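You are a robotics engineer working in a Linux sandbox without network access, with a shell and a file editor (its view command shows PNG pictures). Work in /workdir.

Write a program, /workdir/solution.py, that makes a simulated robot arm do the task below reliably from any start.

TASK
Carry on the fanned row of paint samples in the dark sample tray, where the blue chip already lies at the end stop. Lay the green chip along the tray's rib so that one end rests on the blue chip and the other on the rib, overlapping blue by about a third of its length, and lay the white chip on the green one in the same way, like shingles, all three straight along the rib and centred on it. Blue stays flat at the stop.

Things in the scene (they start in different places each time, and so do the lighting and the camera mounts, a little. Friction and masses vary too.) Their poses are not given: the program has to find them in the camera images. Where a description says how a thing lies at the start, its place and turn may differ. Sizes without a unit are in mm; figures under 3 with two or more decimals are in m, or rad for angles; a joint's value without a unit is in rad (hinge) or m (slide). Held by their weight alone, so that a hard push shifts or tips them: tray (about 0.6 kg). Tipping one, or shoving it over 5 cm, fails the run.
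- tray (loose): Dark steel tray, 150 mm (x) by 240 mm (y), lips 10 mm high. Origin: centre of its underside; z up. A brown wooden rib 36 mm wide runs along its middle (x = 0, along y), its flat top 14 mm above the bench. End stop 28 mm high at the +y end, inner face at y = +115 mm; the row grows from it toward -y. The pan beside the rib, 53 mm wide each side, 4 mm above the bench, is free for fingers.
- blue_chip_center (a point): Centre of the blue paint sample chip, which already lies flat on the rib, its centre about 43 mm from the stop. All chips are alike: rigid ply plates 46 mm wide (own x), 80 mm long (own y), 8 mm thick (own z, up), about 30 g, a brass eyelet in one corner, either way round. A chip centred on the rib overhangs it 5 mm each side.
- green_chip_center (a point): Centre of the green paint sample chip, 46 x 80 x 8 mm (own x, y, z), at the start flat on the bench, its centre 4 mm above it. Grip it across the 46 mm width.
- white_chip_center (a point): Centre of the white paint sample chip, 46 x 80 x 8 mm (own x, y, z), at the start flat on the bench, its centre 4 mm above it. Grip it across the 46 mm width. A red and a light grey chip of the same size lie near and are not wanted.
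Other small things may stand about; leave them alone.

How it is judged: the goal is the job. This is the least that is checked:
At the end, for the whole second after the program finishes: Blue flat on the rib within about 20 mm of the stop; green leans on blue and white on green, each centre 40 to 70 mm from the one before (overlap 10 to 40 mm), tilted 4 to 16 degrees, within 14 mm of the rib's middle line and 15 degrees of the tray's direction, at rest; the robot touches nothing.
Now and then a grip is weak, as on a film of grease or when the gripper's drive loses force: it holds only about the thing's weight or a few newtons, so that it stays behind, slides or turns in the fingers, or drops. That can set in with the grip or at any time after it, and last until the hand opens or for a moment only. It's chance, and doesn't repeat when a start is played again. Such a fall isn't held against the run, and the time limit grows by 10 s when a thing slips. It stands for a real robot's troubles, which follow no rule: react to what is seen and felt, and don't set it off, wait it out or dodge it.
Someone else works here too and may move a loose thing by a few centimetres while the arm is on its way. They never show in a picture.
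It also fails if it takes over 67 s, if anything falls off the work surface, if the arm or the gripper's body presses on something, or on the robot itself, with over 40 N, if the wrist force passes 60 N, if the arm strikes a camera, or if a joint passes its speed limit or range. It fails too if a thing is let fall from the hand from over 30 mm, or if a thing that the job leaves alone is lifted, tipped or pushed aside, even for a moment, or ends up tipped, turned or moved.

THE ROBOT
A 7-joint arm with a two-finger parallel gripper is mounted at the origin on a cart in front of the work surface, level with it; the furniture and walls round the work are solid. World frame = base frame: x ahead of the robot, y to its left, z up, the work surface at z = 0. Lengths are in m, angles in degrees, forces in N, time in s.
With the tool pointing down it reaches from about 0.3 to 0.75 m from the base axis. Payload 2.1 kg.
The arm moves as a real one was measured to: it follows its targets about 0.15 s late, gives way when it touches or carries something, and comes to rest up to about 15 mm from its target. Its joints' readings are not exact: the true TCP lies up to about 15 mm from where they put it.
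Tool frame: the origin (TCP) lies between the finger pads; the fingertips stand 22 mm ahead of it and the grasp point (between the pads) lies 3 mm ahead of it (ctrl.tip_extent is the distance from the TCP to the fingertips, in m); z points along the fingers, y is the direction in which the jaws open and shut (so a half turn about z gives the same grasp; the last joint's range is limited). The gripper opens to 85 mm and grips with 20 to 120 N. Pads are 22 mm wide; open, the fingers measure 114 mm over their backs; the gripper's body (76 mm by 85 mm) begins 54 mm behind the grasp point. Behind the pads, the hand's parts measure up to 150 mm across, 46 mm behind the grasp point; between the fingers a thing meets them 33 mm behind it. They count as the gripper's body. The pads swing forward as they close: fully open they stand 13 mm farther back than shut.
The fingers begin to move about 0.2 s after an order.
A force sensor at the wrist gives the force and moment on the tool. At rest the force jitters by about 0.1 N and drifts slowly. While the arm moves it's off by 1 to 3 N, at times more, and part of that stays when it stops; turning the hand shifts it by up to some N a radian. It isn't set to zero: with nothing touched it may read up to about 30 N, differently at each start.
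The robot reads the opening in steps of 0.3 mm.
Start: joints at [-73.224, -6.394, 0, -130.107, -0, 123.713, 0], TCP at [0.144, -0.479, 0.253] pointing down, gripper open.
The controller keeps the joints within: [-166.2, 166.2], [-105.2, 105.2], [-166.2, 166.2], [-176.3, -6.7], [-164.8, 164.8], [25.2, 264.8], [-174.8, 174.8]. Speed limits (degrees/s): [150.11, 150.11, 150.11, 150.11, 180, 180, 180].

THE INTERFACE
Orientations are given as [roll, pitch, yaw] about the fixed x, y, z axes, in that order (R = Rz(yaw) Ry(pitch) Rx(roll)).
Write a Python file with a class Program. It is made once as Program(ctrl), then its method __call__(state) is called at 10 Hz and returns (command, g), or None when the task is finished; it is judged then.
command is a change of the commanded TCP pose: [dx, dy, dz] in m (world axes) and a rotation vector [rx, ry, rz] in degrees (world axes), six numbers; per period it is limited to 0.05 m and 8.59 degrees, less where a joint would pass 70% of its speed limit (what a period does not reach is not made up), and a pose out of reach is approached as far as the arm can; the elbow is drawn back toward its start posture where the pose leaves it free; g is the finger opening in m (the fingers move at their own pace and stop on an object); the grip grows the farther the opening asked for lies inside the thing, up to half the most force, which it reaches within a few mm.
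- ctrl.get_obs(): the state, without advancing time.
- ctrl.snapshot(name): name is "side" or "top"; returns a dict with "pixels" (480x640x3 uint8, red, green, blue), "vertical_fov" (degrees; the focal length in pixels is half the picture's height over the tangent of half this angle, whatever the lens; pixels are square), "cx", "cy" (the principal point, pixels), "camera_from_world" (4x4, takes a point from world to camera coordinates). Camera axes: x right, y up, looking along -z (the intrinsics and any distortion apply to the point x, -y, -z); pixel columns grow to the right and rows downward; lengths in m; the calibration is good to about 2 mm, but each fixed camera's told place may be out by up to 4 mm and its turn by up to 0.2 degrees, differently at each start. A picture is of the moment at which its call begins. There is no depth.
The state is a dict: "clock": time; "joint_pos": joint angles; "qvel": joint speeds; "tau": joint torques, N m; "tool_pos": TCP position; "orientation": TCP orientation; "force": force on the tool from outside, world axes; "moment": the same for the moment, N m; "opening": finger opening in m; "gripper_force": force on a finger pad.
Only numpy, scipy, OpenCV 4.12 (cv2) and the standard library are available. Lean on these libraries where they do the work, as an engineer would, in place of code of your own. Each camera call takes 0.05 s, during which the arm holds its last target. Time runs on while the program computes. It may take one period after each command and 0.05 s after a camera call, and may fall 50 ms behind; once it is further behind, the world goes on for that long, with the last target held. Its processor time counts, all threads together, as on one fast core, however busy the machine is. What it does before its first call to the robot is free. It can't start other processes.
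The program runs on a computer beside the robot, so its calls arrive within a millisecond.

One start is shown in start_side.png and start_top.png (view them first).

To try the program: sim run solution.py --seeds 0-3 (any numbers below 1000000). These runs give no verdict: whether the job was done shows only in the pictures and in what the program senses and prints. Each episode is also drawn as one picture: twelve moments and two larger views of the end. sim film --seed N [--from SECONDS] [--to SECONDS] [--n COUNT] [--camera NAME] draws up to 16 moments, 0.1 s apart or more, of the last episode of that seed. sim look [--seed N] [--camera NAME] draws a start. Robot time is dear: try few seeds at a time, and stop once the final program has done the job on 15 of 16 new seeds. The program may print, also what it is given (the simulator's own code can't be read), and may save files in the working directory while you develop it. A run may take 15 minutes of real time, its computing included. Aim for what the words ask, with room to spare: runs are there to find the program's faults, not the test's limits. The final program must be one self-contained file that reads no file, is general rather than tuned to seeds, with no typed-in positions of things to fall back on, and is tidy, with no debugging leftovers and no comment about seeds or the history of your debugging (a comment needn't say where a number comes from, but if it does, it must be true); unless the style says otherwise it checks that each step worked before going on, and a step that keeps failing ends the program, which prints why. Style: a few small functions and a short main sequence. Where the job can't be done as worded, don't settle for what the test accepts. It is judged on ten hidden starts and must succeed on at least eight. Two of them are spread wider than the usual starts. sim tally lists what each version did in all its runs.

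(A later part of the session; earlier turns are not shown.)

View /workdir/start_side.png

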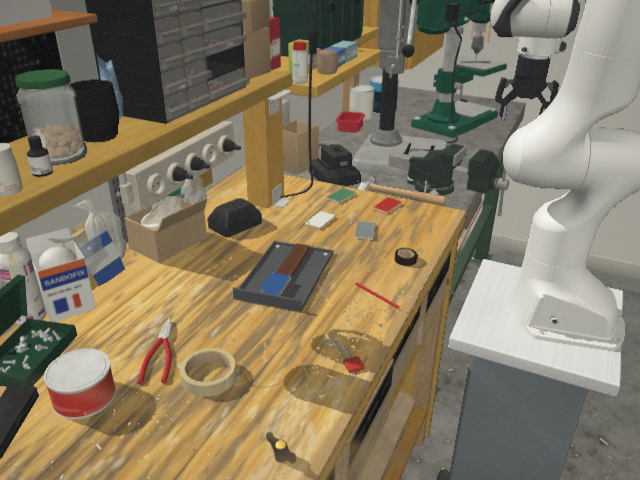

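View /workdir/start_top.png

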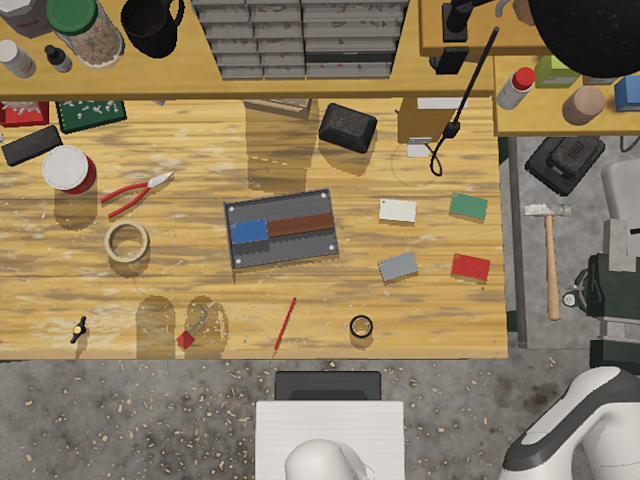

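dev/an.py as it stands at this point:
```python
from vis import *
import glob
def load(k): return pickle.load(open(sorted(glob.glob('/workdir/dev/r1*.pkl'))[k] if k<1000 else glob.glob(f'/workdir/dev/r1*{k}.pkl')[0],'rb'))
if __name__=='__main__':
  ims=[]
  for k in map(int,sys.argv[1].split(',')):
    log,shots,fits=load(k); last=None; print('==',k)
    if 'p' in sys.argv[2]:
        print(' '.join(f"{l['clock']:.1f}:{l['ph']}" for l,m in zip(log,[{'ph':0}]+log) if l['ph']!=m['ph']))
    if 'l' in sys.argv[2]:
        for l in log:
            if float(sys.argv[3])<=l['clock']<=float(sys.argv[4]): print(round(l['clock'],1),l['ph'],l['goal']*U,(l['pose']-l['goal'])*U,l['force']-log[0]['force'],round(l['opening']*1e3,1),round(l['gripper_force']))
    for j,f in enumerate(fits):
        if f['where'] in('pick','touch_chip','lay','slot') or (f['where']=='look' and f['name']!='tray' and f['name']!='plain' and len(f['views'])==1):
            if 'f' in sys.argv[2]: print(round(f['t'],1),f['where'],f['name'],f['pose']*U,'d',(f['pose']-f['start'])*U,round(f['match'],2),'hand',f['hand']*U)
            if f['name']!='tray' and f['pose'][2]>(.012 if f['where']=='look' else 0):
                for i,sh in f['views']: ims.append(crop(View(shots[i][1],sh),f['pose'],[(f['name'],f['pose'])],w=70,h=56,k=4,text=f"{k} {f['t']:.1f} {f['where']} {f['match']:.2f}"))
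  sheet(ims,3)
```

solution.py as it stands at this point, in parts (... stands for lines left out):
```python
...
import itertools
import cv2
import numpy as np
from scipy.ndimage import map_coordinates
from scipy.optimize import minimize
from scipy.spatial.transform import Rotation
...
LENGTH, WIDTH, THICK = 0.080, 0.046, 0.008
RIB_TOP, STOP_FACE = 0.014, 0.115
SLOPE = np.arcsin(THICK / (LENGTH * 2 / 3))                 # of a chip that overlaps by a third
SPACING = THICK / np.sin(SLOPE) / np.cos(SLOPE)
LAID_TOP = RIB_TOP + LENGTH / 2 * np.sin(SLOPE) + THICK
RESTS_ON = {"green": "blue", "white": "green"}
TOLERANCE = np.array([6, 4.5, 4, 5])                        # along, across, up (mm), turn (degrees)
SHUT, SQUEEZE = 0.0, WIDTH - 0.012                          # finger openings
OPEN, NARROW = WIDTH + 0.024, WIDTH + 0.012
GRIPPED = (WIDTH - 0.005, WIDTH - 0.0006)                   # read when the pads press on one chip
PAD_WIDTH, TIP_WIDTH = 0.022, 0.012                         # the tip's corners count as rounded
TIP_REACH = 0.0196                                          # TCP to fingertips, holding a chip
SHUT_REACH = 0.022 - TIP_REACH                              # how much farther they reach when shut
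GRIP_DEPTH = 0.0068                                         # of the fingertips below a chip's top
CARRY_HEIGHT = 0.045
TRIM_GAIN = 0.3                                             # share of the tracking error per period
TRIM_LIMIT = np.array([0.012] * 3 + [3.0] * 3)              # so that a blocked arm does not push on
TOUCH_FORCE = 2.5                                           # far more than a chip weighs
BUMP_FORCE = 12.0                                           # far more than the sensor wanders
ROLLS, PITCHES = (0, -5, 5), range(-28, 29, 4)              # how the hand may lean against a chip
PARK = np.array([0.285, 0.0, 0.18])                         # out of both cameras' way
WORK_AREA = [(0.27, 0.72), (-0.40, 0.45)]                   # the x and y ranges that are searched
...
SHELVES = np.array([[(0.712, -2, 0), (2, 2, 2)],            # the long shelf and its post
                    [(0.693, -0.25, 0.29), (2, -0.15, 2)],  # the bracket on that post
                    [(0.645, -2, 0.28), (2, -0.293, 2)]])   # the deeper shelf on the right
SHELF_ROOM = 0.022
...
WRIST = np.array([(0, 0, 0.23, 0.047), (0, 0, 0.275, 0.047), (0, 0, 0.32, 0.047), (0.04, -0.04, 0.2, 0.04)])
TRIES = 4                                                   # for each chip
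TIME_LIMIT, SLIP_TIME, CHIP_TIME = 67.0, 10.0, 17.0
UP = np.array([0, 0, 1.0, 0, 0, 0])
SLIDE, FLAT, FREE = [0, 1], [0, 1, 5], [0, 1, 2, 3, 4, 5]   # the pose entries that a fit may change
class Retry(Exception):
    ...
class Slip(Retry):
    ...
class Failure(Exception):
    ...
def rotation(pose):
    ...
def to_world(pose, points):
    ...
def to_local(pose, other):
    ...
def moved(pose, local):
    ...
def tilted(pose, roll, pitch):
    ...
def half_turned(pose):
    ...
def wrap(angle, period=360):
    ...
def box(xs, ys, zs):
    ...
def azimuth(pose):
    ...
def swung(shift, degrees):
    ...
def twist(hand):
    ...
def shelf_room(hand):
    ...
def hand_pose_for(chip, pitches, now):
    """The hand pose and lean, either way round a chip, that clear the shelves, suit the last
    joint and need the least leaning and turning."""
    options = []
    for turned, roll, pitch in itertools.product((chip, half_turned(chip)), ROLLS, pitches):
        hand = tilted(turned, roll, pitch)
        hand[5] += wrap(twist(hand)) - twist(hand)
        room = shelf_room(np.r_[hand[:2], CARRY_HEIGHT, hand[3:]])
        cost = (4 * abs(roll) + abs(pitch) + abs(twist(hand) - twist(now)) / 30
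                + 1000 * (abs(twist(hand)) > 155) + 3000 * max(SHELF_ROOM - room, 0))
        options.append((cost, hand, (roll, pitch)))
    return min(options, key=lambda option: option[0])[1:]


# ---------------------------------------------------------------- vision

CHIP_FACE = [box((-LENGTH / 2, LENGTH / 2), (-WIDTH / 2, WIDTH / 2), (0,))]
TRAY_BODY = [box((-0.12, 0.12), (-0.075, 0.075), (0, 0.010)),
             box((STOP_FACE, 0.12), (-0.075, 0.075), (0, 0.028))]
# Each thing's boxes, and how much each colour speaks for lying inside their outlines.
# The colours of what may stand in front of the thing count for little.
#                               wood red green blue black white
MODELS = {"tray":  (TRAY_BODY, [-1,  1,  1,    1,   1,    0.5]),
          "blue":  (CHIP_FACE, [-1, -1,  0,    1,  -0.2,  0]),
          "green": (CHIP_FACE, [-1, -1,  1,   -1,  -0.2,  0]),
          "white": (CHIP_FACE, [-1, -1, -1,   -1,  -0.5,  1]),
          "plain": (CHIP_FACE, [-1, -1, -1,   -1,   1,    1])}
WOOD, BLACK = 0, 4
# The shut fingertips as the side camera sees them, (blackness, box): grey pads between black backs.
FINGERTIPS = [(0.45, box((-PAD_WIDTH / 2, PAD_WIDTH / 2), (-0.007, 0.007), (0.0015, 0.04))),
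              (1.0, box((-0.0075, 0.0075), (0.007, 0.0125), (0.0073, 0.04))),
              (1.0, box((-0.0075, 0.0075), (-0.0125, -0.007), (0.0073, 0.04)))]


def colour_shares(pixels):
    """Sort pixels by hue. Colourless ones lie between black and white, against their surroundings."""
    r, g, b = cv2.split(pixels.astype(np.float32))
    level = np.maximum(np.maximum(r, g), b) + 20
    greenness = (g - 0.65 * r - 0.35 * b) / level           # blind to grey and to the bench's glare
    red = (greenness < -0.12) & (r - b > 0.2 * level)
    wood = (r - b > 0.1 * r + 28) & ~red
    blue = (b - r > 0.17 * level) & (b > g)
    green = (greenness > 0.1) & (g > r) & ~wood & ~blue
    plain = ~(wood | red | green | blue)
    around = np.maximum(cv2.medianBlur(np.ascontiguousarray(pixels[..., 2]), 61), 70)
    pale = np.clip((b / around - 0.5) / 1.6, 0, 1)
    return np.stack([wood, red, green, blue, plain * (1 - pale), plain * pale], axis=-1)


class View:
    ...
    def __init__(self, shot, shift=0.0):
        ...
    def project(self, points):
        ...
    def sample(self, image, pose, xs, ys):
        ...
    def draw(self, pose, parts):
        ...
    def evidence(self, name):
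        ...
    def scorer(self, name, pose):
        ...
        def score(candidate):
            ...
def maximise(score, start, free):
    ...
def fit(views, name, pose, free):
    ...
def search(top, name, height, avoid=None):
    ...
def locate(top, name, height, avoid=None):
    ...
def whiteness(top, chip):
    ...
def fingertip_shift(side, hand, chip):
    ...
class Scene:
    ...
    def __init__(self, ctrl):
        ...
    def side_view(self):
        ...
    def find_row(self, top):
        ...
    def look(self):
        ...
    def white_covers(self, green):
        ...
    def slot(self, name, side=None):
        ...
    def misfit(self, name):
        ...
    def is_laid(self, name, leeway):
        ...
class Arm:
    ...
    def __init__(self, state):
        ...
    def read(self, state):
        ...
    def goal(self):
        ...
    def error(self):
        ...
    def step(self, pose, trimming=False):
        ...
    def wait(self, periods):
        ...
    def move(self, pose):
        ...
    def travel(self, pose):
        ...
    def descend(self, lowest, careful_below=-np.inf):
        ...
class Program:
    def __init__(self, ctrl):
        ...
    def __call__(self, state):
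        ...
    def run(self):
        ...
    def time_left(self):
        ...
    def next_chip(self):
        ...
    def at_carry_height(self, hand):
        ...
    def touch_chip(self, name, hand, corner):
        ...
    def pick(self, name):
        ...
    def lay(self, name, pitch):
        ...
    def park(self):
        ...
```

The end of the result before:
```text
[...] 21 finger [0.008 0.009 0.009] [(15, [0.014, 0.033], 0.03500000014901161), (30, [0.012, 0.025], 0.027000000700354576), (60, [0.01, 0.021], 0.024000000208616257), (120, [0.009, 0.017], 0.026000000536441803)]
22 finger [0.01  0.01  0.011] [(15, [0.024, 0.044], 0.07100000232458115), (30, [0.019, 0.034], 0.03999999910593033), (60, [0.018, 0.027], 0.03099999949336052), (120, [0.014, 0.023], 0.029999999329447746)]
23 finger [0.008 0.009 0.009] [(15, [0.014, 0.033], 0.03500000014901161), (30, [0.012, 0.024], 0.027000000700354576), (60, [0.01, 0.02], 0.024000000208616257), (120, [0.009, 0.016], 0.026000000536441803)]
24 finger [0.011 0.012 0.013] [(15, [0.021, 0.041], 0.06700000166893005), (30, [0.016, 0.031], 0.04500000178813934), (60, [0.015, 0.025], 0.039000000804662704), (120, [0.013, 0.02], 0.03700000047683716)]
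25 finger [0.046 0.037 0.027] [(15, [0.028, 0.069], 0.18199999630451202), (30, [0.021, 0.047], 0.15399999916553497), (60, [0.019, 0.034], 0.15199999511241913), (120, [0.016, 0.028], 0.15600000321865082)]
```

```bash
cd /workdir/dev; cat > t_p.py <<'E'
from an import *
import solution as S
R=pickle.load(open('touches.pkl','rb'))
rng=np.random.default_rng(0)
def lin(p): return (p/np.float32(255))**np.float32(2.2)
def blur(l,s): return cv2.resize(cv2.GaussianBlur(cv2.resize(l,None,fx=1/8,fy=1/8,interpolation=cv2.INTER_AREA),None,s/8),l.shape[1::-1])
def haze(px,a):
    if not a: return px
    L=lin(px); L=(1-a)*L+a*blur(L,30); return np.uint8(np.clip(255*L**(1/2.2)+rng.normal(0,1,L.shape)+.5,0,255))
def deveil(px,u,F0):
    u,v=u.astype(int); tones=(np.arange(256)/255)**2.2
    dark=np.percentile(cv2.blur(px[v-20:v+20,u-20:u+20],(3,3)),10,axis=(0,1))
    g=np.maximum((dark/255)**2.2-F0,0)
    return cv2.LUT(px,np.uint8(255*np.clip(tones[:,None]-g,0,1)**(1/2.2)+.5)[None])
if __name__=='__main__':
  for F0 in (None,0.012,0.02):
    base=None
    for a in (0,.05,.1,.15,.25):
        out=[];E=[];C=[]
        for r in R:
            px=haze(r['shot']['pixels'],a); v=View(r['shot'],r['sh']) if 'u' not in r else None
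            if v: r['u']=v.project(to_world(r['hand'],[0,0,.06]))
            if F0: px=deveil(px,r['u'],F0)
            v=View(dict(r['shot'],pixels=px),r['sh']); c=fit([v],r['name'],r['chip'],FLAT)[0]
            s=fingertip_shift(v,r['hand'],c); out.append(s); C.append(np.linalg.norm(c[:2]-r['chip'][:2]))
            if r['gt']: E.append(((r['hand'][:2]+s)@r['gt'][0]-r['gt'][1])*1e3*np.sign(r['gt'][0]@[-.3,1]))
        out=np.array(out)*1e3
        if base is None: base=out
        d=np.linalg.norm(out-base,axis=1); E=np.array(E)
        print(F0,a,'jaw err mean %.1f sd %.1f max %.1f'%(E.mean(),E.std(),abs(E).max()),'| moved>6:',(d>6).sum(),'max %.0f'%d.max(),'| chip max %.1f'%(max(C)*1e3),'| 212:',out[-4:].tolist(), [(R[i]['k'],R[i]['name']) for i in np.where(d>6)[0]][:6],flush=True)
E
python t_p.py
```

```text
None 0 jaw err mean 1.2 sd 1.5 max 4.7 | moved>6: 0 max 0 | chip max 0.2 | 212: [[-6.0, 25.0], [-6.0, 24.0], [-5.0, 23.0], [-6.0, 23.0]] []
None 0.05 jaw err mean 1.2 sd 1.6 max 4.7 | moved>6: 0 max 3 | chip max 1.8 | 212: [[-5.0, 23.0], [-5.0, 22.0], [-5.0, 23.0], [-7.0, 25.0]] []
None 0.1 jaw err mean 1.3 sd 1.7 max 4.4 | moved>6: 2 max 9 | chip max 2.6 | 212: [[-5.0, 23.0], [-5.0, 22.0], [-5.0, 23.0], [-6.0, 22.0]] [(12, 'green'), (14, 'green')]
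None 0.15 jaw err mean 1.7 sd 2.2 max 11.4 | moved>6: 2 max 14 | chip max 2.8 | 212: [[-4.0, 21.0], [-5.0, 21.0], [-5.0, 23.0], [-6.0, 22.0]] [(9, 'green'), (14, 'green')]
None 0.25 jaw err mean 3.1 sd 5.2 max 25.1 | moved>6: 14 max 31 | chip max 3.9 | 212: [[-4.0, 20.0], [-5.0, 21.0], [-5.0, 20.0], [-5.0, 20.0]] [(5, 'green'), (7, 'green'), (8, 'green'), (9, 'green'), (11, 'green'), (12, 'green')]
0.012 0 jaw err mean 1.1 sd 1.7 max 4.7 | moved>6: 0 max 0 | chip max 1.9 | 212: [[-2.0, 14.0], [-2.0, 14.0], [-1.0, 12.0], [-3.0, 16.0]] []
0.012 0.05 jaw err mean 1.1 sd 2.6 max 14.9 | moved>6: 1 max 13 | chip max 1.6 | 212: [[-2.0, 15.0], [-3.0, 16.0], [-2.0, 15.0], [-2.0, 14.0]] [(17, 'green')]
0.012 0.1 jaw err mean 1.1 sd 3.1 max 18.3 | moved>6: 3 max 18 | chip max 2.1 | 212: [[-3.0, 18.0], [-4.0, 20.0], [-4.0, 19.0], [-4.0, 18.0]] [(17, 'green'), (25, 'green'), (25, 'green')]
0.012 0.15 jaw err mean 1.2 sd 3.1 max 18.3 | moved>6: 3 max 18 | chip max 1.9 | 212: [[-3.0, 18.0], [-2.0, 14.0], [-6.0, 24.0], [-4.0, 19.0]] [(16, 'green'), (17, 'green'), (25, 'green')]
0.012 0.25 jaw err mean 1.4 sd 3.3 max 18.3 | moved>6: 9 max 20 | chip max 2.7 | 212: [[-4.0, 21.0], [-6.0, 24.0], [-5.0, 23.0], [-7.0, 24.0]] [(9, 'green'), (11, 'green'), (16, 'green'), (17, 'green'), (18, 'green'), (25, 'green')]
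0.02 0 jaw err mean 1.2 sd 1.5 max 4.7 | moved>6: 0 max 0 | chip max 1.5 | 212: [[-2.0, 15.0], [-2.0, 15.0], [-2.0, 14.0], [-5.0, 20.0]] []
0.02 0.05 jaw err mean 1.2 sd 1.6 max 4.7 | moved>6: 0 max 4 | chip max 1.8 | 212: [[-2.0, 15.0], [-4.0, 19.0], [-3.0, 17.0], [-6.0, 23.0]] []
0.02 0.1 jaw err mean 1.1 sd 2.0 max 8.4 | moved>6: 3 max 11 | chip max 1.7 | 212: [[-6.0, 25.0], [-5.0, 21.0], [-3.0, 17.0], [-6.0, 22.0]] [(17, 'green'), (25, 'green'), (25, 'green')]
0.02 0.15 jaw err mean 1.1 sd 2.5 max 12.2 | moved>6: 4 max 17 | chip max 2.5 | 212: [[-6.0, 25.0], [-7.0, 25.0], [-6.0, 24.0], [-7.0, 24.0]] [(17, 'green'), (25, 'green'), (25, 'green'), (25, 'green')]
0.02 0.25 jaw err mean 1.7 sd 3.7 max 16.6 | moved>6: 7 max 21 | chip max 2.4 | 212: [[-5.0, 23.0], [-6.0, 25.0], [-6.0, 25.0], [-7.0, 25.0]] [(9, 'green'), (11, 'green'), (12, 'green'), (17, 'green'), (25, 'green'), (25, 'green')]
```

```bash
cd /workdir/dev; cat > t_q.py <<'E'
from t_p import *
def shift(side,hand,chip,black,pad=.45):
    parts=[(pad,FINGERTIPS[0][1])]+FINGERTIPS[1:]
    far_first = sorted(parts, key=lambda part: -side.matrix[2, :3] @ to_world(hand, part[1].mean(0)))
    known = np.maximum(side.draw(chip, [(1.0, CHIP_FACE[0] * 0.95)]), side.shares[..., WOOD])
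    plane, reach = hand * [1, 1, 1, 0, 0, 0], 25
    xs, ys = np.arange(-25 - reach, 45 + reach) / 1000, np.arange(-75 - reach, 25 + reach) / 1000
    drawn, known, black = (side.sample(image, plane, xs, ys) for image in (side.draw(hand, far_first), known, np.float32(black)))
    drawn = drawn[reach:-reach, reach:-reach]
    misfit = (cv2.matchTemplate(known, drawn ** 2, cv2.TM_CCORR) - 2 * cv2.matchTemplate(known * black, drawn, cv2.TM_CCORR))
    return (np.array(cv2.minMaxLoc(misfit)[2][::-1]) - reach) / 1000
def variants(v,r):
    u,w=r['u'].astype(int); px=np.float32(v.pixels); c=cv2.blur(px[w-20:w+20,u-20:u+20],(3,3)).reshape(-1,3)
    F=c[c.sum(1)<=np.percentile(c.sum(1),20)].mean(0); d=px-F; B=v.shares[...,BLACK]**2
    ex=d@np.float32([-.65,1,-.35]); dist=np.linalg.norm(d,axis=-1)
    yield 'old',B,.45
    yield 'ramp2-7',B*np.clip((7-ex)/5,0,1),.45
    yield 'ramp0-9',B*np.clip((9-ex)/9,0,1),.45
    yield 'ramp3-9',B*np.clip((9-ex)/6,0,1),.45
    yield 'dist40',np.clip(1.25-dist/32,0,1),.15
    yield 'dist60',np.clip(1.2-dist/50,0,1),.25
    yield 'both',B*np.clip((8-ex)/6,0,1)*np.clip(1.1-dist/120,0,1),.3
res={}
for a in (0,.05,.1,.15,.25):
    for r in R:
        if 'u' not in r: r['u']=View(r['shot'],r['sh']).project(to_world(r['hand'],[0,0,.06]))
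        v=View(dict(r['shot'],pixels=haze(r['shot']['pixels'],a)),r['sh']); c=fit([v],r['name'],r['chip'],FLAT)[0]
        for n,b,pad in variants(v,r): res.setdefault(n,{}).setdefault(a,[]).append(shift(v,r['hand'],c,b,pad))
for n in res:
    base=np.array(res[n][0])*1e3
    for a in res[n]:
        out=np.array(res[n][a])*1e3; d=np.linalg.norm(out-base,axis=1)
        E=np.array([((r['hand'][:2]+s/1e3)@r['gt'][0]-r['gt'][1])*1e3*np.sign(r['gt'][0]@[-.3,1]) for r,s in zip(R,out) if r['gt']])
        print(n,a,'jaw err mean %.1f sd %.1f max %.1f'%(E.mean(),E.std(),abs(E).max()),'| moved>6:',(d>6).sum(),'max %.0f'%d.max(),'vs old max %.0f'%np.linalg.norm(out-np.array(res['old'][0])*1e3,axis=1)[:-4].max(),'| 212:',out[-4:].astype(int).tolist())
E
python t_q.py
```

```text
old 0 jaw err mean 1.2 sd 1.5 max 4.7 | moved>6: 0 max 0 vs old max 0 | 212: [[-6, 25], [-6, 24], [-5, 23], [-6, 23]]
old 0.05 jaw err mean 1.2 sd 1.6 max 4.7 | moved>6: 0 max 3 vs old max 3 | 212: [[-5, 23], [-5, 22], [-5, 23], [-7, 25]]
old 0.1 jaw err mean 1.3 sd 1.7 max 4.4 | moved>6: 2 max 9 vs old max 9 | 212: [[-5, 23], [-5, 22], [-5, 23], [-6, 22]]
old 0.15 jaw err mean 1.7 sd 2.2 max 11.4 | moved>6: 2 max 14 vs old max 14 | 212: [[-4, 21], [-5, 21], [-5, 23], [-6, 22]]
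old 0.25 jaw err mean 3.1 sd 5.2 max 25.1 | moved>6: 14 max 31 vs old max 31 | 212: [[-4, 20], [-5, 21], [-5, 20], [-5, 20]]
ramp2-7 0 jaw err mean 0.5 sd 1.5 max 3.7 | moved>6: 0 max 0 vs old max 6 | 212: [[0, 9], [0, 9], [0, 9], [0, 9]]
ramp2-7 0.05 jaw err mean 0.2 sd 1.4 max 3.5 | moved>6: 0 max 3 vs old max 6 | 212: [[0, 9], [0, 9], [0, 9], [0, 9]]
ramp2-7 0.1 jaw err mean 0.2 sd 1.4 max 3.5 | moved>6: 0 max 3 vs old max 5 | 212: [[0, 9], [0, 9], [0, 9], [-1, 10]]
ramp2-7 0.15 jaw err mean 0.1 sd 1.4 max 3.5 | moved>6: 0 max 3 vs old max 5 | 212: [[0, 9], [-1, 10], [0, 9], [-1, 10]]
ramp2-7 0.25 jaw err mean 0.0 sd 1.7 max 5.8 | moved>6: 2 max 20 vs old max 20 | 212: [[0, 9], [-2, 13], [-2, 11], [-3, 13]]
ramp0-9 0 jaw err mean -0.1 sd 1.4 max 3.5 | moved>6: 0 max 0 vs old max 6 | 212: [[0, 9], [0, 9], [0, 9], [0, 9]]
ramp0-9 0.05 jaw err mean -0.2 sd 1.4 max 3.5 | moved>6: 0 max 3 vs old max 6 | 212: [[0, 9], [0, 9], [0, 9], [0, 8]]
ramp0-9 0.1 jaw err mean -0.2 sd 1.3 max 3.4 | moved>6: 0 max 2 vs old max 5 | 212: [[0, 9], [0, 9], [0, 9], [0, 8]]
ramp0-9 0.15 jaw err mean -0.3 sd 1.6 max 3.5 | moved>6: 0 max 3 vs old max 6 | 212: [[0, 9], [-1, 10], [0, 9], [-1, 10]]
ramp0-9 0.25 jaw err mean -0.4 sd 1.7 max 5.8 | moved>6: 2 max 20 vs old max 20 | 212: [[2, 4], [-1, 10], [-1, 8], [-2, 10]]
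ramp3-9 0 jaw err mean 0.7 sd 1.6 max 3.9 | moved>6: 0 max 0 vs old max 5 | 212: [[0, 9], [-1, 11], [0, 9], [0, 9]]
ramp3-9 0.05 jaw err mean 0.6 sd 1.6 max 3.9 | moved>6: 0 max 2 vs old max 5 | 212: [[-1, 11], [-1, 11], [-1, 11], [-1, 11]]
ramp3-9 0.1 jaw err mean 0.6 sd 1.6 max 3.9 | moved>6: 0 max 4 vs old max 3 | 212: [[-1, 12], [-1, 11], [-1, 11], [-2, 13]]
ramp3-9 0.15 jaw err mean 0.6 sd 1.5 max 3.7 | moved>6: 0 max 6 vs old max 4 | 212: [[-1, 12], [-2, 13], [-1, 11], [-3, 14]]
ramp3-9 0.25 jaw err mean 0.5 sd 1.8 max 5.8 | moved>6: 3 max 20 vs old max 20 | 212: [[-3, 17], [-3, 15], [-3, 14], [-4, 16]]
dist40 0 jaw err mean -0.7 sd 1.9 max 4.8 | moved>6: 0 max 0 vs old max 9 | 212: [[1, 8], [2, 6], [2, 6], [2, 6]]
dist40 0.05 jaw err mean -0.4 sd 1.9 max 4.8 | moved>6: 0 max 3 vs old max 9 | 212: [[1, 8], [2, 6], [2, 6], [1, 8]]
dist40 0.1 jaw err mean -0.4 sd 2.2 max 5.8 | moved>6: 0 max 4 vs old max 10 | 212: [[2, 7], [2, 7], [2, 6], [1, 8]]
dist40 0.15 jaw err mean 0.1 sd 3.8 max 21.2 | moved>6: 3 max 30 vs old max 33 | 212: [[2, 7], [2, 7], [2, 6], [1, 7]]
dist40 0.25 jaw err mean -0.1 sd 4.4 max 21.2 | moved>6: 8 max 31 vs old max 34 | 212: [[2, 7], [2, 7], [2, 6], [1, 8]]
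dist60 0 jaw err mean -0.0 sd 3.5 max 19.9 | moved>6: 0 max 0 vs old max 33 | 212: [[1, 9], [1, 8], [2, 7], [1, 8]]
dist60 0.05 jaw err mean 0.4 sd 3.6 max 21.2 | moved>6: 1 max 12 vs old max 34 | 212: [[1, 9], [1, 9], [1, 9], [1, 8]]
dist60 0.1 jaw err mean 1.0 sd 4.3 max 22.5 | moved>6: 3 max 17 vs old max 34 | 212: [[1, 10], [1, 9], [1, 9], [0, 10]]
dist60 0.15 jaw err mean 1.4 sd 4.4 max 22.5 | moved>6: 4 max 18 vs old max 34 | 212: [[0, 12], [0, 11], [0, 12], [-1, 13]]
dist60 0.25 jaw err mean 2.1 sd 5.2 max 24.2 | moved>6: 16 max 27 vs old max 34 | 212: [[-2, 17], [-4, 21], [-3, 19], [-4, 21]]
both 0 jaw err mean -0.4 sd 1.4 max 3.9 | moved>6: 0 max 0 vs old max 6 | 212: [[0, 9], [0, 9], [1, 7], [0, 9]]
both 0.05 jaw err mean -0.4 sd 1.4 max 3.9 | moved>6: 0 max 3 vs old max 6 | 212: [[0, 9], [0, 9], [0, 9], [0, 8]]
both 0.1 jaw err mean -0.3 sd 1.4 max 3.8 | moved>6: 0 max 3 vs old max 6 | 212: [[0, 9], [0, 9], [0, 9], [0, 8]]
both 0.15 jaw err mean -0.3 sd 1.5 max 3.8 | moved>6: 0 max 2 vs old max 6 | 212: [[0, 9], [0, 9], [0, 8], [-1, 10]]
both 0.25 jaw err mean -0.7 sd 1.8 max 5.8 | moved>6: 2 max 20 vs old max 20 | 212: [[2, 4], [-1, 10], [1, 3], [-2, 10]]
```

```bash
cd /workdir && cp solution.py dev/v9.py && python - <<'E'
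s=open('solution.py').read()
def rep(a,b):
    global s
    assert s.count(a)==1,(s.count(a),a)
    s=s.replace(a,b)
rep('''WOOD, BLACK = 0, 4
''','''WOOD, BLACK = 0, 4
GREEN_TINT = np.float32([-0.65, 1, -0.35])                  # blind to grey and to the bench's glare
''')
rep('''    greenness = (g - 0.65 * r - 0.35 * b) / level           # blind to grey and to the bench's glare
''','''    greenness = pixels @ GREEN_TINT / level
''')
rep('''    drawn, known, black = (side.sample(image, plane, xs, ys)
                           for image in (side.draw(hand, far_first), known, side.shares[..., BLACK] ** 2))
''','''    drawn, known, black, tint = (side.sample(image, plane, xs, ys) for image in (
        side.draw(hand, far_first), known, side.shares[..., BLACK] ** 2, side.pixels @ GREEN_TINT))
    # Under glare, shaded green passes for black, but it is still greener than the fingers.
    black *= np.clip(1 - (tint - np.average(tint, weights=black + 1e-6)) / 9, 0, 1)
''')
open('solution.py','w').write(s)
E
cd dev; cat > t_r.py <<'E'
from t_p import *
base=None
for a in (0,.05,.1,.15,.25):
    out=[]
    for r in R:
        v=View(dict(r['shot'],pixels=haze(r['shot']['pixels'],a)),r['sh']); c=fit([v],r['name'],r['chip'],FLAT)[0]
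        out.append(fingertip_shift(v,r['hand'],c))
    out=np.array(out)*1e3
    if base is None: base=out
    d=np.linalg.norm(out-base,axis=1)
    E=np.array([((r['hand'][:2]+s/1e3)@r['gt'][0]-r['gt'][1])*1e3*np.sign(r['gt'][0]@[-.3,1]) for r,s in zip(R,out) if r['gt']])
    print(a,'jaw err mean %.1f sd %.1f max %.1f'%(E.mean(),E.std(),abs(E).max()),'| moved>6:',(d>6).sum(),'max %.0f'%d.max(),'| 212:',out[-4:].astype(int).tolist())
t=time.process_time(); View(r['shot']); print('view',time.process_time()-t)
files=sorted(glob.glob('r1*.pkl')); recs=[load(k) for k in range(5,len(files))]
for a in (.08,.15):
    D={'green':[],'white':[]}; M={'green':[],'white':[]}; T=[]
    for log,shots,fits in recs:
        for f in fits:
            if f['where'] in('lay',):
                i,sh=f['views'][0]; v=View(dict(shots[i][1],pixels=haze(shots[i][1]['pixels'],a)),sh)
                p,m=fit([v],f['name'],f['start'],SLIDE); D[f['name']].append(to_local(f['pose'],p)[:2]*1e3); M[f['name']].append(m)
    for n in D: d=np.array(D[n]); print('lay',a,n,len(d),'mean',d.mean(0),'max',abs(d).max(0),'p90',np.percentile(abs(d),90,axis=0),'min match',min(M[n]))
starts=[pickle.load(open(f,'rb')) for f in sorted(glob.glob('st*.pkl'))]+[dict(top=s[0][1],side=s[1][1]) for _,s,_ in recs]
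for a in (.08,.15):
    worst=[]
    for d in starts:
        s0=Scene(C(d))
        try: s1=Scene(C({c:dict(d[c],pixels=haze(d[c]['pixels'],a)) for c in('top','side')}))
        except Failure as e: print('fail',e); continue
        worst.append([np.linalg.norm(s0.poses[n][:2]-s1.poses[n][:2])*1e3 for n in s0.poses]+[np.linalg.norm(s0.side_shift-s1.side_shift)*1e3])
    print('start',a,list(s0.poses),np.max(worst,0))
E
python t_r.py
```

```text
0 jaw err mean -0.1 sd 1.3 max 3.5 | moved>6: 0 max 0 | 212: [[-1, 11], [-1, 11], [0, 9], [-1, 10]]
0.05 jaw err mean -0.1 sd 1.3 max 3.5 | moved>6: 0 max 3 | 212: [[-1, 11], [-1, 11], [-1, 12], [-1, 10]]
0.1 jaw err mean -0.1 sd 1.3 max 3.5 | moved>6: 0 max 3 | 212: [[-1, 11], [-1, 11], [-1, 12], [-2, 12]]
0.15 jaw err mean -0.0 sd 1.4 max 3.5 | moved>6: 0 max 4 | 212: [[-1, 11], [-2, 13], [-1, 11], [-3, 14]]
0.25 jaw err mean 0.2 sd 1.7 max 5.8 | moved>6: 7 max 21 | 212: [[-3, 16], [-3, 15], [-3, 14], [-4, 16]]
view 0.019022878999997772
lay 0.08 green 47 mean [-0.   0.2] max [0.7 0.6] p90 [0.3 0.4] min match 0.40393251820346837
lay 0.08 white 46 mean [-0.1  0. ] max [0.6 0.7] p90 [0.4 0.3] min match 0.3601098868361914
lay 0.15 green 47 mean [-0.   0.4] max [1.8 0.8] p90 [0.5 0.7] min match 0.2898704345624482
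lay 0.15 white 46 mean [-0.2  0. ] max [1.2 0.4] p90 [0.5 0.3] min match 0.3424564014690644
start 0.08 ['white', 'tray', 'blue', 'green'] [0.2 0.3 0.5 0.3 3.3]
start 0.15 ['white', 'tray', 'blue', 'green'] [0.2 0.5 0.8 0.4 6.3]
```

```bash
cd /workdir && sed -n 1,62p solution.py; sed -n 278,300p solution.py; awk 'length>110{print FNR": "length}' solution.py; python -m pyflakes solution.py 2>&1 | head; sim run solution.py --seeds 212
```

```text
"""Lay the green and the white paint chip, like shingles, after the blue one in the sample tray.

The top camera finds the things while the arm is parked. The arm hides its own work from above, so
the side camera steers the fingers and the held chip, with heights taken from touch.

A pose is [x, y, z, roll, pitch, yaw] in m and degrees, with its own z up and its own x along the
thing's length. A chip's origin is the centre of its top face; the tray's x points at the end stop.
The hand's origin is midway between the fingertips when they hold a chip; its jaws shut along y.
"""
import itertools

import cv2
import numpy as np
from scipy.ndimage import map_coordinates
from scipy.optimize import minimize
from scipy.spatial.transform import Rotation

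cv2.setNumThreads(1)

LENGTH, WIDTH, THICK = 0.080, 0.046, 0.008
RIB_TOP, STOP_FACE = 0.014, 0.115
SLOPE = np.arcsin(THICK / (LENGTH * 2 / 3))                 # of a chip that overlaps by a third
SPACING = THICK / np.sin(SLOPE) / np.cos(SLOPE)
LAID_TOP = RIB_TOP + LENGTH / 2 * np.sin(SLOPE) + THICK
RESTS_ON = {"green": "blue", "white": "green"}
TOLERANCE = np.array([6, 4.5, 4, 5])                        # along, across, up (mm), turn (degrees)

SHUT, SQUEEZE = 0.0, WIDTH - 0.012                          # finger openings
OPEN, NARROW = WIDTH + 0.024, WIDTH + 0.012
GRIPPED = (WIDTH - 0.005, WIDTH - 0.0006)                   # read when the pads press on one chip
PAD_WIDTH, TIP_WIDTH = 0.022, 0.012                         # the tip's corners count as rounded
TIP_REACH = 0.0196                                          # TCP to fingertips, holding a chip
SHUT_REACH = 0.022 - TIP_REACH                              # how much farther they reach when shut
GRIP_DEPTH = 0.0068                                         # of the fingertips below a chip's top
CARRY_HEIGHT = 0.045
TRIM_GAIN = 0.3                                             # share of the tracking error per period
TRIM_LIMIT = np.array([0.012] * 3 + [3.0] * 3)              # so that a blocked arm does not push on
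TOUCH_FORCE = 2.5                                           # far more than a chip weighs
BUMP_FORCE = 12.0                                           # far more than the sensor wanders
ROLLS, PITCHES = (0, -5, 5), range(-28, 29, 4)              # how the hand may lean against a chip
PARK = np.array([0.285, 0.0, 0.18])                         # out of both cameras' way
WORK_AREA = [(0.27, 0.72), (-0.40, 0.45)]                   # the x and y ranges that are searched

# The fixed furniture, as the low and high corners of boxes, and the room to keep from it.
SHELVES = np.array([[(0.712, -2, 0), (2, 2, 2)],            # the long shelf and its post
                    [(0.693, -0.25, 0.29), (2, -0.15, 2)],  # the bracket on that post
                    [(0.645, -2, 0.28), (2, -0.293, 2)]])   # the deeper shelf on the right
SHELF_ROOM = 0.022
# Balls round the wrist and round the handle on the last link: x, y, z in the hand's frame, radius.
WRIST = np.array([(0, 0, 0.23, 0.047), (0, 0, 0.275, 0.047), (0, 0, 0.32, 0.047), (0.04, -0.04, 0.2, 0.04)])

TRIES = 4                                                   # for each chip
TIME_LIMIT, SLIP_TIME, CHIP_TIME = 67.0, 10.0, 17.0

UP = np.array([0, 0, 1.0, 0, 0, 0])
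SLIDE, FLAT, FREE = [0, 1], [0, 1, 5], [0, 1, 2, 3, 4, 5]   # the pose entries that a fit may change


class Retry(Exception):
    """This try at a chip went wrong; look again and start it afresh."""




def fingertip_shift(side, hand, chip):
    """How far the shut fingertips, which touch `chip`, stand in x and y from the pose `hand`.
    They are matched only against the chip and the bench: the tray is as dark as they are."""
    far_first = sorted(FINGERTIPS, key=lambda part: -side.matrix[2, :3] @ to_world(hand, part[1].mean(0)))
    known = np.maximum(side.draw(chip, [(1.0, CHIP_FACE[0] * 0.95)]), side.shares[..., WOOD])
    plane, reach = hand * [1, 1, 1, 0, 0, 0], 25            # the grid and the reach are in mm
    xs, ys = np.arange(-25 - reach, 45 + reach) / 1000, np.arange(-75 - reach, 25 + reach) / 1000
    drawn, known, black, tint = (side.sample(image, plane, xs, ys) for image in (
        side.draw(hand, far_first), known, side.shares[..., BLACK] ** 2, side.pixels @ GREEN_TINT))
    # Under glare, shaded green passes for black, but it is still greener than the fingers.
    black *= np.clip(1 - (tint - np.average(tint, weights=black + 1e-6)) / 9, 0, 1)
    drawn = drawn[reach:-reach, reach:-reach]
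    misfit = (cv2.matchTemplate(known, drawn ** 2, cv2.TM_CCORR)
              - 2 * cv2.matchTemplate(known * black, drawn, cv2.TM_CCORR))
    return (np.array(cv2.minMaxLoc(misfit)[2][::-1]) - reach) / 1000


class Scene:
    """Where the things lie, in the top camera's frame. It is made while all chips lie flat."""

    def __init__(self, ctrl):
seed 212: ran (34.17 s, 0.42 s of it while the program computed)
  peaks (forces smoothed over 0.04 s; joint_speed as a share of its limit): {'wrist_N': 9.28, 'joint_speed': 0.48}
  printed:
    Laid green, off by [ 3.   0.3 -0.5  0.3] (along, across, up, turn)
    Laid white, off by [ 0.8  2.1  0.2 -0.6] (along, across, up, turn)
seed 212 drawn, picture: /workdir/pics/film_60_212.png
1 run
```

```bash
cd /workdir && sed -i 's/# far more than the sensor wanders/# more than the sensor wanders in one descent/' solution.py && sim run solution.py --seeds 216-219
```

```bash
cd /workdir/dev && cat > t_s.py <<'E'
from an import *
ims=[]
for f in sorted(glob.glob('st*.pkl')):
    v=View(pickle.load(open(f,'rb'))['top']); u=v.project(np.array([.68,-.24,.3])).astype(int); x0,y0=u[0]-60,u[1]-40
    im=cv2.resize(v.pixels[y0:y0+80,x0:x0+120,::-1],None,fx=3,fy=3).copy()
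    q=(v.project(np.array([[.712,-.1,.34],[.712,-.15,.34],[.693,-.15,.307],[.693,-.25,.307],[.712,-.25,.34],[.712,-.293,.34],[.645,-.293,.31],[.645,-.35,.31]]))-[x0,y0])*3
    cv2.polylines(im,[q.astype(np.int32)],False,(255,0,255),1,cv2.LINE_AA); ims.append(im)
sheet(ims,4)
E
python t_s.py
```

View /workdir/dev/m.png

```text
seed 216: ran (40.64 s, 0.74 s of it while the program computed)
  peaks (forces smoothed over 0.04 s; joint_speed as a share of its limit): {'wrist_N': 11.87, 'joint_speed': 0.49}; upsets: ['green_chip was moved 17 mm at 1.7 s']
  printed:
    Trying green again: it no longer lies where it did
    Laid green, off by [ 0.4 -2.5 -0.1  2.9] (along, across, up, turn)
    Laid white, off by [-0.6  1.2  0.2  0.7] (along, across, up, turn)
seed 217: ran (30.97 s, 0.57 s of it while the program computed)
  peaks (forces smoothed over 0.04 s; joint_speed as a share of its limit): {'wrist_N': 7.49, 'joint_speed': 0.49}
  printed:
    Laid green, off by [-5.8  2.8  0.9 -1.7] (along, across, up, turn)
    Laid white, off by [-4.1 -1.2  0.  -2. ] (along, across, up, turn)
seed 218: ran (40.63 s, 0.73 s of it while the program computed)
  peaks (forces smoothed over 0.04 s; joint_speed as a share of its limit): {'wrist_N': 9.56, 'joint_speed': 0.49}; upsets: ['green_chip was moved 30 mm at 1.1 s']
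  printed:
    Trying green again: it no longer lies where it did
    Laid green, off by [-0.5  1.5  0.1  0.9] (along, across, up, turn)
    Laid white, off by [-1.4  2.3  0.4 -1.6] (along, across, up, turn)
seed 219: ran (38.08 s, 0.78 s of it while the program computed)
  peaks (forces smoothed over 0.04 s; joint_speed as a share of its limit): {'wrist_N': 9.26, 'joint_speed': 0.53}; upsets: ['green_chip was moved 19 mm at 1.1 s']
  printed:
    Trying green again: it no longer lies where it did
    Laid green, off by [-1.3 -0.1  0.2 -1.3] (along, across, up, turn)
    Laid white, off by [-2.2  0.2 -0.  -1.3] (along, across, up, turn)
seed 216 drawn, picture: /workdir/pics/film_64_216.png
seed 217 drawn, picture: /workdir/pics/film_64_217.png
seed 218 drawn, picture: /workdir/pics/film_64_218.png
seed 219 drawn, picture: /workdir/pics/film_64_219.png
4 run
```

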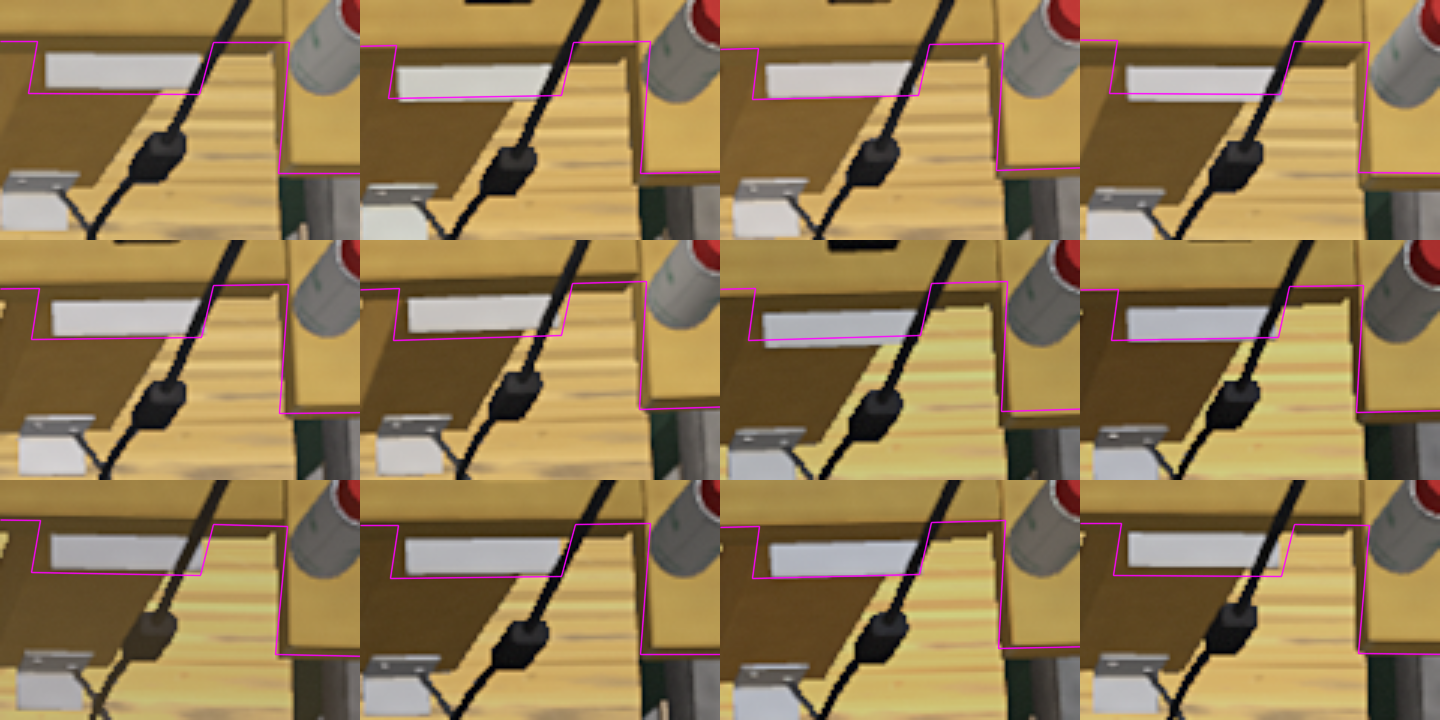

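```bash
cd /workdir && sim run solution.py --seeds 220-223
```

```text
seed 220: ran (32.92 s, 0.53 s of it while the program computed)
  peaks (forces smoothed over 0.04 s; joint_speed as a share of its limit): {'wrist_N': 12.04, 'joint_speed': 0.47}
  printed:
    Laid green, off by [-1.4  1.9  0.2 -0.8] (along, across, up, turn)
    Laid white, off by [ 0.7 -0.  -0.2 -0.3] (along, across, up, turn)
seed 221: ran (40.35 s, 0.65 s of it while the program computed)
  peaks (forces smoothed over 0.04 s; joint_speed as a share of its limit): {'wrist_N': 9.32, 'joint_speed': 0.55}; upsets: ['green_chip was moved 17 mm at 1.2 s']
  printed:
    Trying green again: it no longer lies where it did
    Laid green, off by [-2.9  0.4  0.4 -2.8] (along, across, up, turn)
    Laid white, off by [-0.7 -1.8 -0.6 -2.7] (along, across, up, turn)
seed 222: ran (39.6 s, 0.7 s of it while the program computed)
  peaks (forces smoothed over 0.04 s; joint_speed as a share of its limit): {'wrist_N': 8.86, 'joint_speed': 0.56}; upsets: ['green_chip was moved 31 mm at 1.7 s']
  printed:
    Trying green again: it no longer lies where it did
    Laid green, off by [-1.4 -0.6  0.2 -0.2] (along, across, up, turn)
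    Laid white, off by [-0.8 -0.5 -0.2 -1.1] (along, across, up, turn)
seed 223: ran (40.79 s, 0.74 s of it while the program computed)
  peaks (forces smoothed over 0.04 s; joint_speed as a share of its limit): {'wrist_N': 8.8, 'joint_speed': 0.49}; upsets: ['green_chip was moved 23 mm at 1.8 s']
  printed:
    Trying green again: it no longer lies where it did
    Laid green, off by [-1.1  0.1  0.2  0.7] (along, across, up, turn)
    Laid white, off by [ 1.4  1.1  0.3 -1.6] (along, across, up, turn)
seed 220 drawn, picture: /workdir/pics/film_68_220.png
seed 221 drawn, picture: /workdir/pics/film_68_221.png
seed 222 drawn, picture: /workdir/pics/film_68_222.png
seed 223 drawn, picture: /workdir/pics/film_68_223.png
4 run
```

```bash
cd /workdir && sim run solution.py --seeds 224-227
```

```text
seed 224: ran (44.48 s, 0.72 s of it while the program computed)
  peaks (forces smoothed over 0.04 s; joint_speed as a share of its limit): {'wrist_N': 9.67, 'joint_speed': 0.49}
  printed:
    Trying white again: it slipped out of the fingers
    Laid green, off by [-4.7  0.8  0.7 -0.5] (along, across, up, turn)
    Laid white, off by [-0.2  2.4  0.2  0.3] (along, across, up, turn)
seed 225: ran (44.45 s, 0.65 s of it while the program computed)
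  peaks (forces smoothed over 0.04 s; joint_speed as a share of its limit): {'wrist_N': 8.69, 'joint_speed': 0.47}; upsets: ['green_chip was moved 20 mm at 1.0 s']
  printed:
    Trying green again: it no longer lies where it did
    Laid green, off by [-3.1  1.5  0.5 -0.9] (along, across, up, turn)
    Laid white, off by [-0.   1.4  0.4 -1.9] (along, across, up, turn)
seed 226: ran (44.52 s, 0.72 s of it while the program computed)
  peaks (forces smoothed over 0.04 s; joint_speed as a share of its limit): {'wrist_N': 12.02, 'joint_speed': 0.49}; upsets: ['green_chip was moved 32 mm at 1.4 s']
  printed:
    Trying green again: it no longer lies where it did
    Laid green, off by [ 2.4  1.  -0.4 -3.2] (along, across, up, turn)
    Laid white, off by [ 0.2  0.6  0.3 -1.5] (along, across, up, turn)
seed 227: ran (37.68 s, 0.63 s of it while the program computed)
  peaks (forces smoothed over 0.04 s; joint_speed as a share of its limit): {'wrist_N': 13.58, 'joint_speed': 0.47}; upsets: ['green_chip was moved 24 mm at 1.4 s']
  printed:
    Trying green again: it no longer lies where it did
    Laid green, off by [-1.3  0.3  0.2  0.7] (along, across, up, turn)
    Laid white, off by [ 1.5  0.7 -0.5 -2. ] (along, across, up, turn)
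seed 224 drawn, picture: /workdir/pics/film_72_224.png
seed 225 drawn, picture: /workdir/pics/film_72_225.png
seed 226 drawn, picture: /workdir/pics/film_72_226.png
seed 227 drawn, picture: /workdir/pics/film_72_227.png
4 run
```

```bash
cd /workdir && sim run solution.py --seeds 228-231; sim tally
```

```text
seed 228: ran (35.22 s, 0.52 s of it while the program computed)
  peaks (forces smoothed over 0.04 s; joint_speed as a share of its limit): {'wrist_N': 10.24, 'joint_speed': 0.48}
  printed:
    Laid green, off by [ 0.6  1.  -0.1 -1.3] (along, across, up, turn)
    Laid white, off by [-4.  -2.6  0.2 -1. ] (along, across, up, turn)
seed 229: ran (35.92 s, 0.57 s of it while the program computed)
  peaks (forces smoothed over 0.04 s; joint_speed as a share of its limit): {'wrist_N': 8.93, 'joint_speed': 0.47}
  printed:
    Laid green, off by [ 0.7  1.1 -0.1 -1.6] (along, across, up, turn)
    Laid white, off by [-0.1  4.4  0.5 -1.1] (along, across, up, turn)
seed 230: ran (31.71 s, 0.51 s of it while the program computed)
  peaks (forces smoothed over 0.04 s; joint_speed as a share of its limit): {'wrist_N': 7.79, 'joint_speed': 0.5}
  printed:
    Laid green, off by [-2.9 -1.1  0.4 -1. ] (along, across, up, turn)
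    Laid white, off by [-1.3  0.8 -1.3 -1. ] (along, across, up, turn)
seed 231: ran (38.23 s, 0.68 s of it while the program computed)
  peaks (forces smoothed over 0.04 s; joint_speed as a share of its limit): {'wrist_N': 9.74, 'joint_speed': 0.5}; upsets: ['green_chip was moved 26 mm at 1.2 s']
  printed:
    Trying green again: it no longer lies where it did
    Laid green, off by [ 1.4  0.2 -0.2 -2.3] (along, across, up, turn)
    Laid white, off by [0.1 0.5 0.1 0.5] (along, across, up, turn)
seed 228 drawn, picture: /workdir/pics/film_76_228.png
seed 229 drawn, picture: /workdir/pics/film_76_229.png
seed 230 drawn, picture: /workdir/pics/film_76_230.png
seed 231 drawn, picture: /workdir/pics/film_76_231.png
4 run
versions 1-1: 12 runs
version 2, dev/exp1.py: 1 runs, on seeds 0; peak wrist force 9 N, highest fall 1 mm, largest shift of a thing to be left alone 0 mm
version 3, dev/rec.py: 2 runs, on seeds 0-1; peak wrist force 12 N, highest fall 0 mm, largest shift of a thing to be left alone 0 mm
version 4, dev/rec.py: 3 runs, on seeds 0-2; peak wrist force 25 N, highest fall 3 mm, largest shift of a thing to be left alone 10 mm
version 5, dev/cal.py: 3 runs, on seeds 101,109,130; peak wrist force 16 N, highest fall 0 mm, largest shift of a thing to be left alone 0 mm
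version 6, dev/rec.py: 4 runs, on seeds 0-1,106,126; peak wrist force 11 N, highest fall 0 mm, largest shift of a thing to be left alone 0 mm
version 7, dev/drop.py: 11 runs, on seeds 106,111,117,122,124-125,128,131-132,137; peak wrist force 15 N, highest fall 19 mm, largest shift of a thing to be left alone 98 mm
version 8, solution.py: 4 runs, on seeds 200-203; peak wrist force 20 N, highest fall 0 mm, largest shift of a thing to be left alone 0 mm
version 9, dev/rec.py: 6 runs, on seeds 125,203,212; peak wrist force 22 N, highest fall 0 mm, largest shift of a thing to be left alone 0 mm
version 10, dev/roll.py: 1 runs, on seeds 123; peak wrist force 11 N, highest fall 0 mm, largest shift of a thing to be left alone 0 mm
version 11, solution.py: 12 runs, on seeds 204-215; peak wrist force 13 N, highest fall 0 mm, largest shift of a thing to be left alone 0 mm
version 12, solution.py: 1 runs, on seeds 212; peak wrist force 9 N, highest fall 0 mm, largest shift of a thing to be left alone 0 mm
version 13, solution.py as it stands: 16 runs, on seeds 216-231; peak wrist force 14 N, highest fall 0 mm, largest shift of a thing to be left alone 0 mm
```

```bash
cd /workdir && python - <<'E'
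import cv2,glob,numpy as np
ims=[]
for s in range(216,232):
    im=cv2.imread(glob.glob(f'pics/film_*_{s}.png')[-1]); out=[]
    for x0,roi in((0,(130,330,120,360)),(600,(180,380,150,360))):
        v=im[675:,x0:x0+600]; b,g,r=cv2.split(v.astype(int)); m=np.zeros(b.shape,np.uint8)
        m[roi[2]:roi[3],roi[0]:roi[1]]=((b>r+25)&(b>g+10))[roi[2]:roi[3],roi[0]:roi[1]]
        n,l,st,c=cv2.connectedComponentsWithStats(m); u,w=c[1+st[1:,4].argmax()].astype(int)
        box=v[w-35:w+35,u-35:u+85] if x0==0 else v[w-36:w+14,u-28:u+52]
        out.append(cv2.resize(box,(240,150),interpolation=cv2.INTER_CUBIC))
    o=np.hstack(out); cv2.putText(o,str(s),(3,15),0,.55,(0,0,255),2); ims.append(o)
cv2.imwrite('dev/m.png',np.vstack([np.hstack(ims[i:i+4]) for i in range(0,16,4)]))
E
grep -nE "open\(|pickle|seed|import os|print" solution.py; wc -l solution.py
```

View /workdir/dev/m.png

```text
456:            print("Stopped:", why)
470:                print(f"Trying {name} again: {why}")
476:            print(f"Laid {name}, off by {self.scene.misfit(name).round(1)} (along, across, up, turn)")
578 solution.py
```

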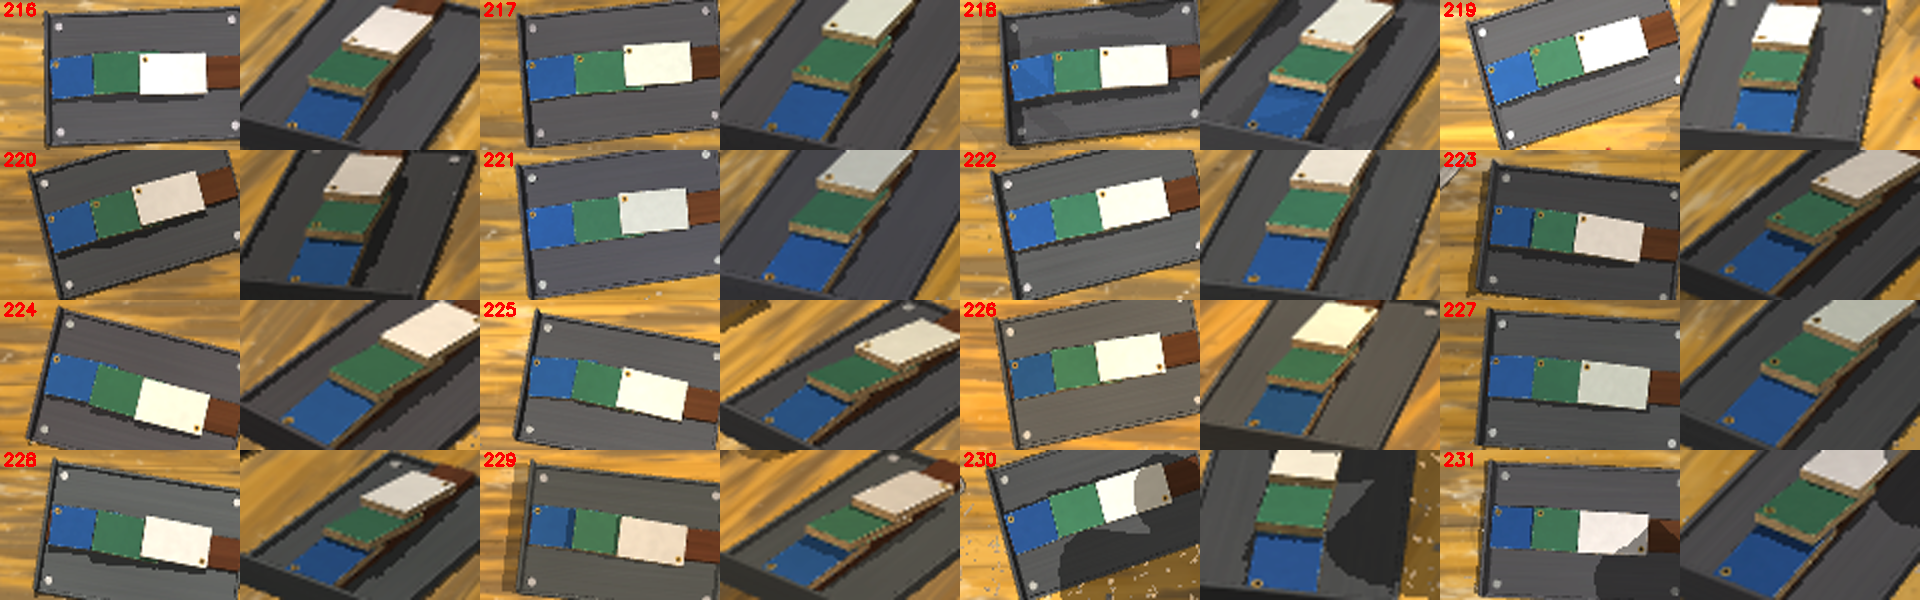

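```bash
cd /workdir && python -c "
import cv2,glob,numpy as np
cv2.imwrite('dev/m.png',np.hstack([cv2.imread(glob.glob(f'pics/film_*_{s}.png')[-1])[675:,:600] for s in (221,227)]))"
```

View /workdir/dev/m.png

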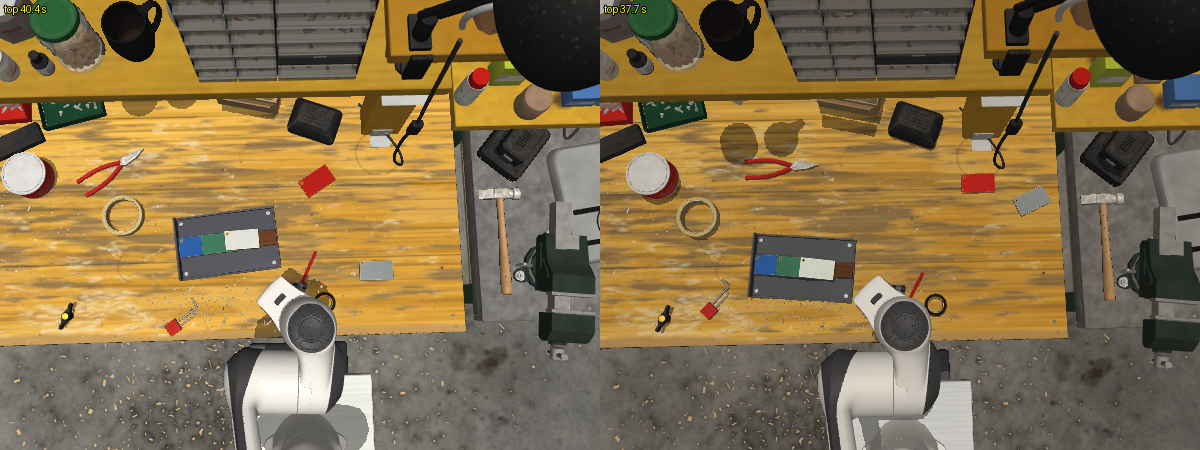

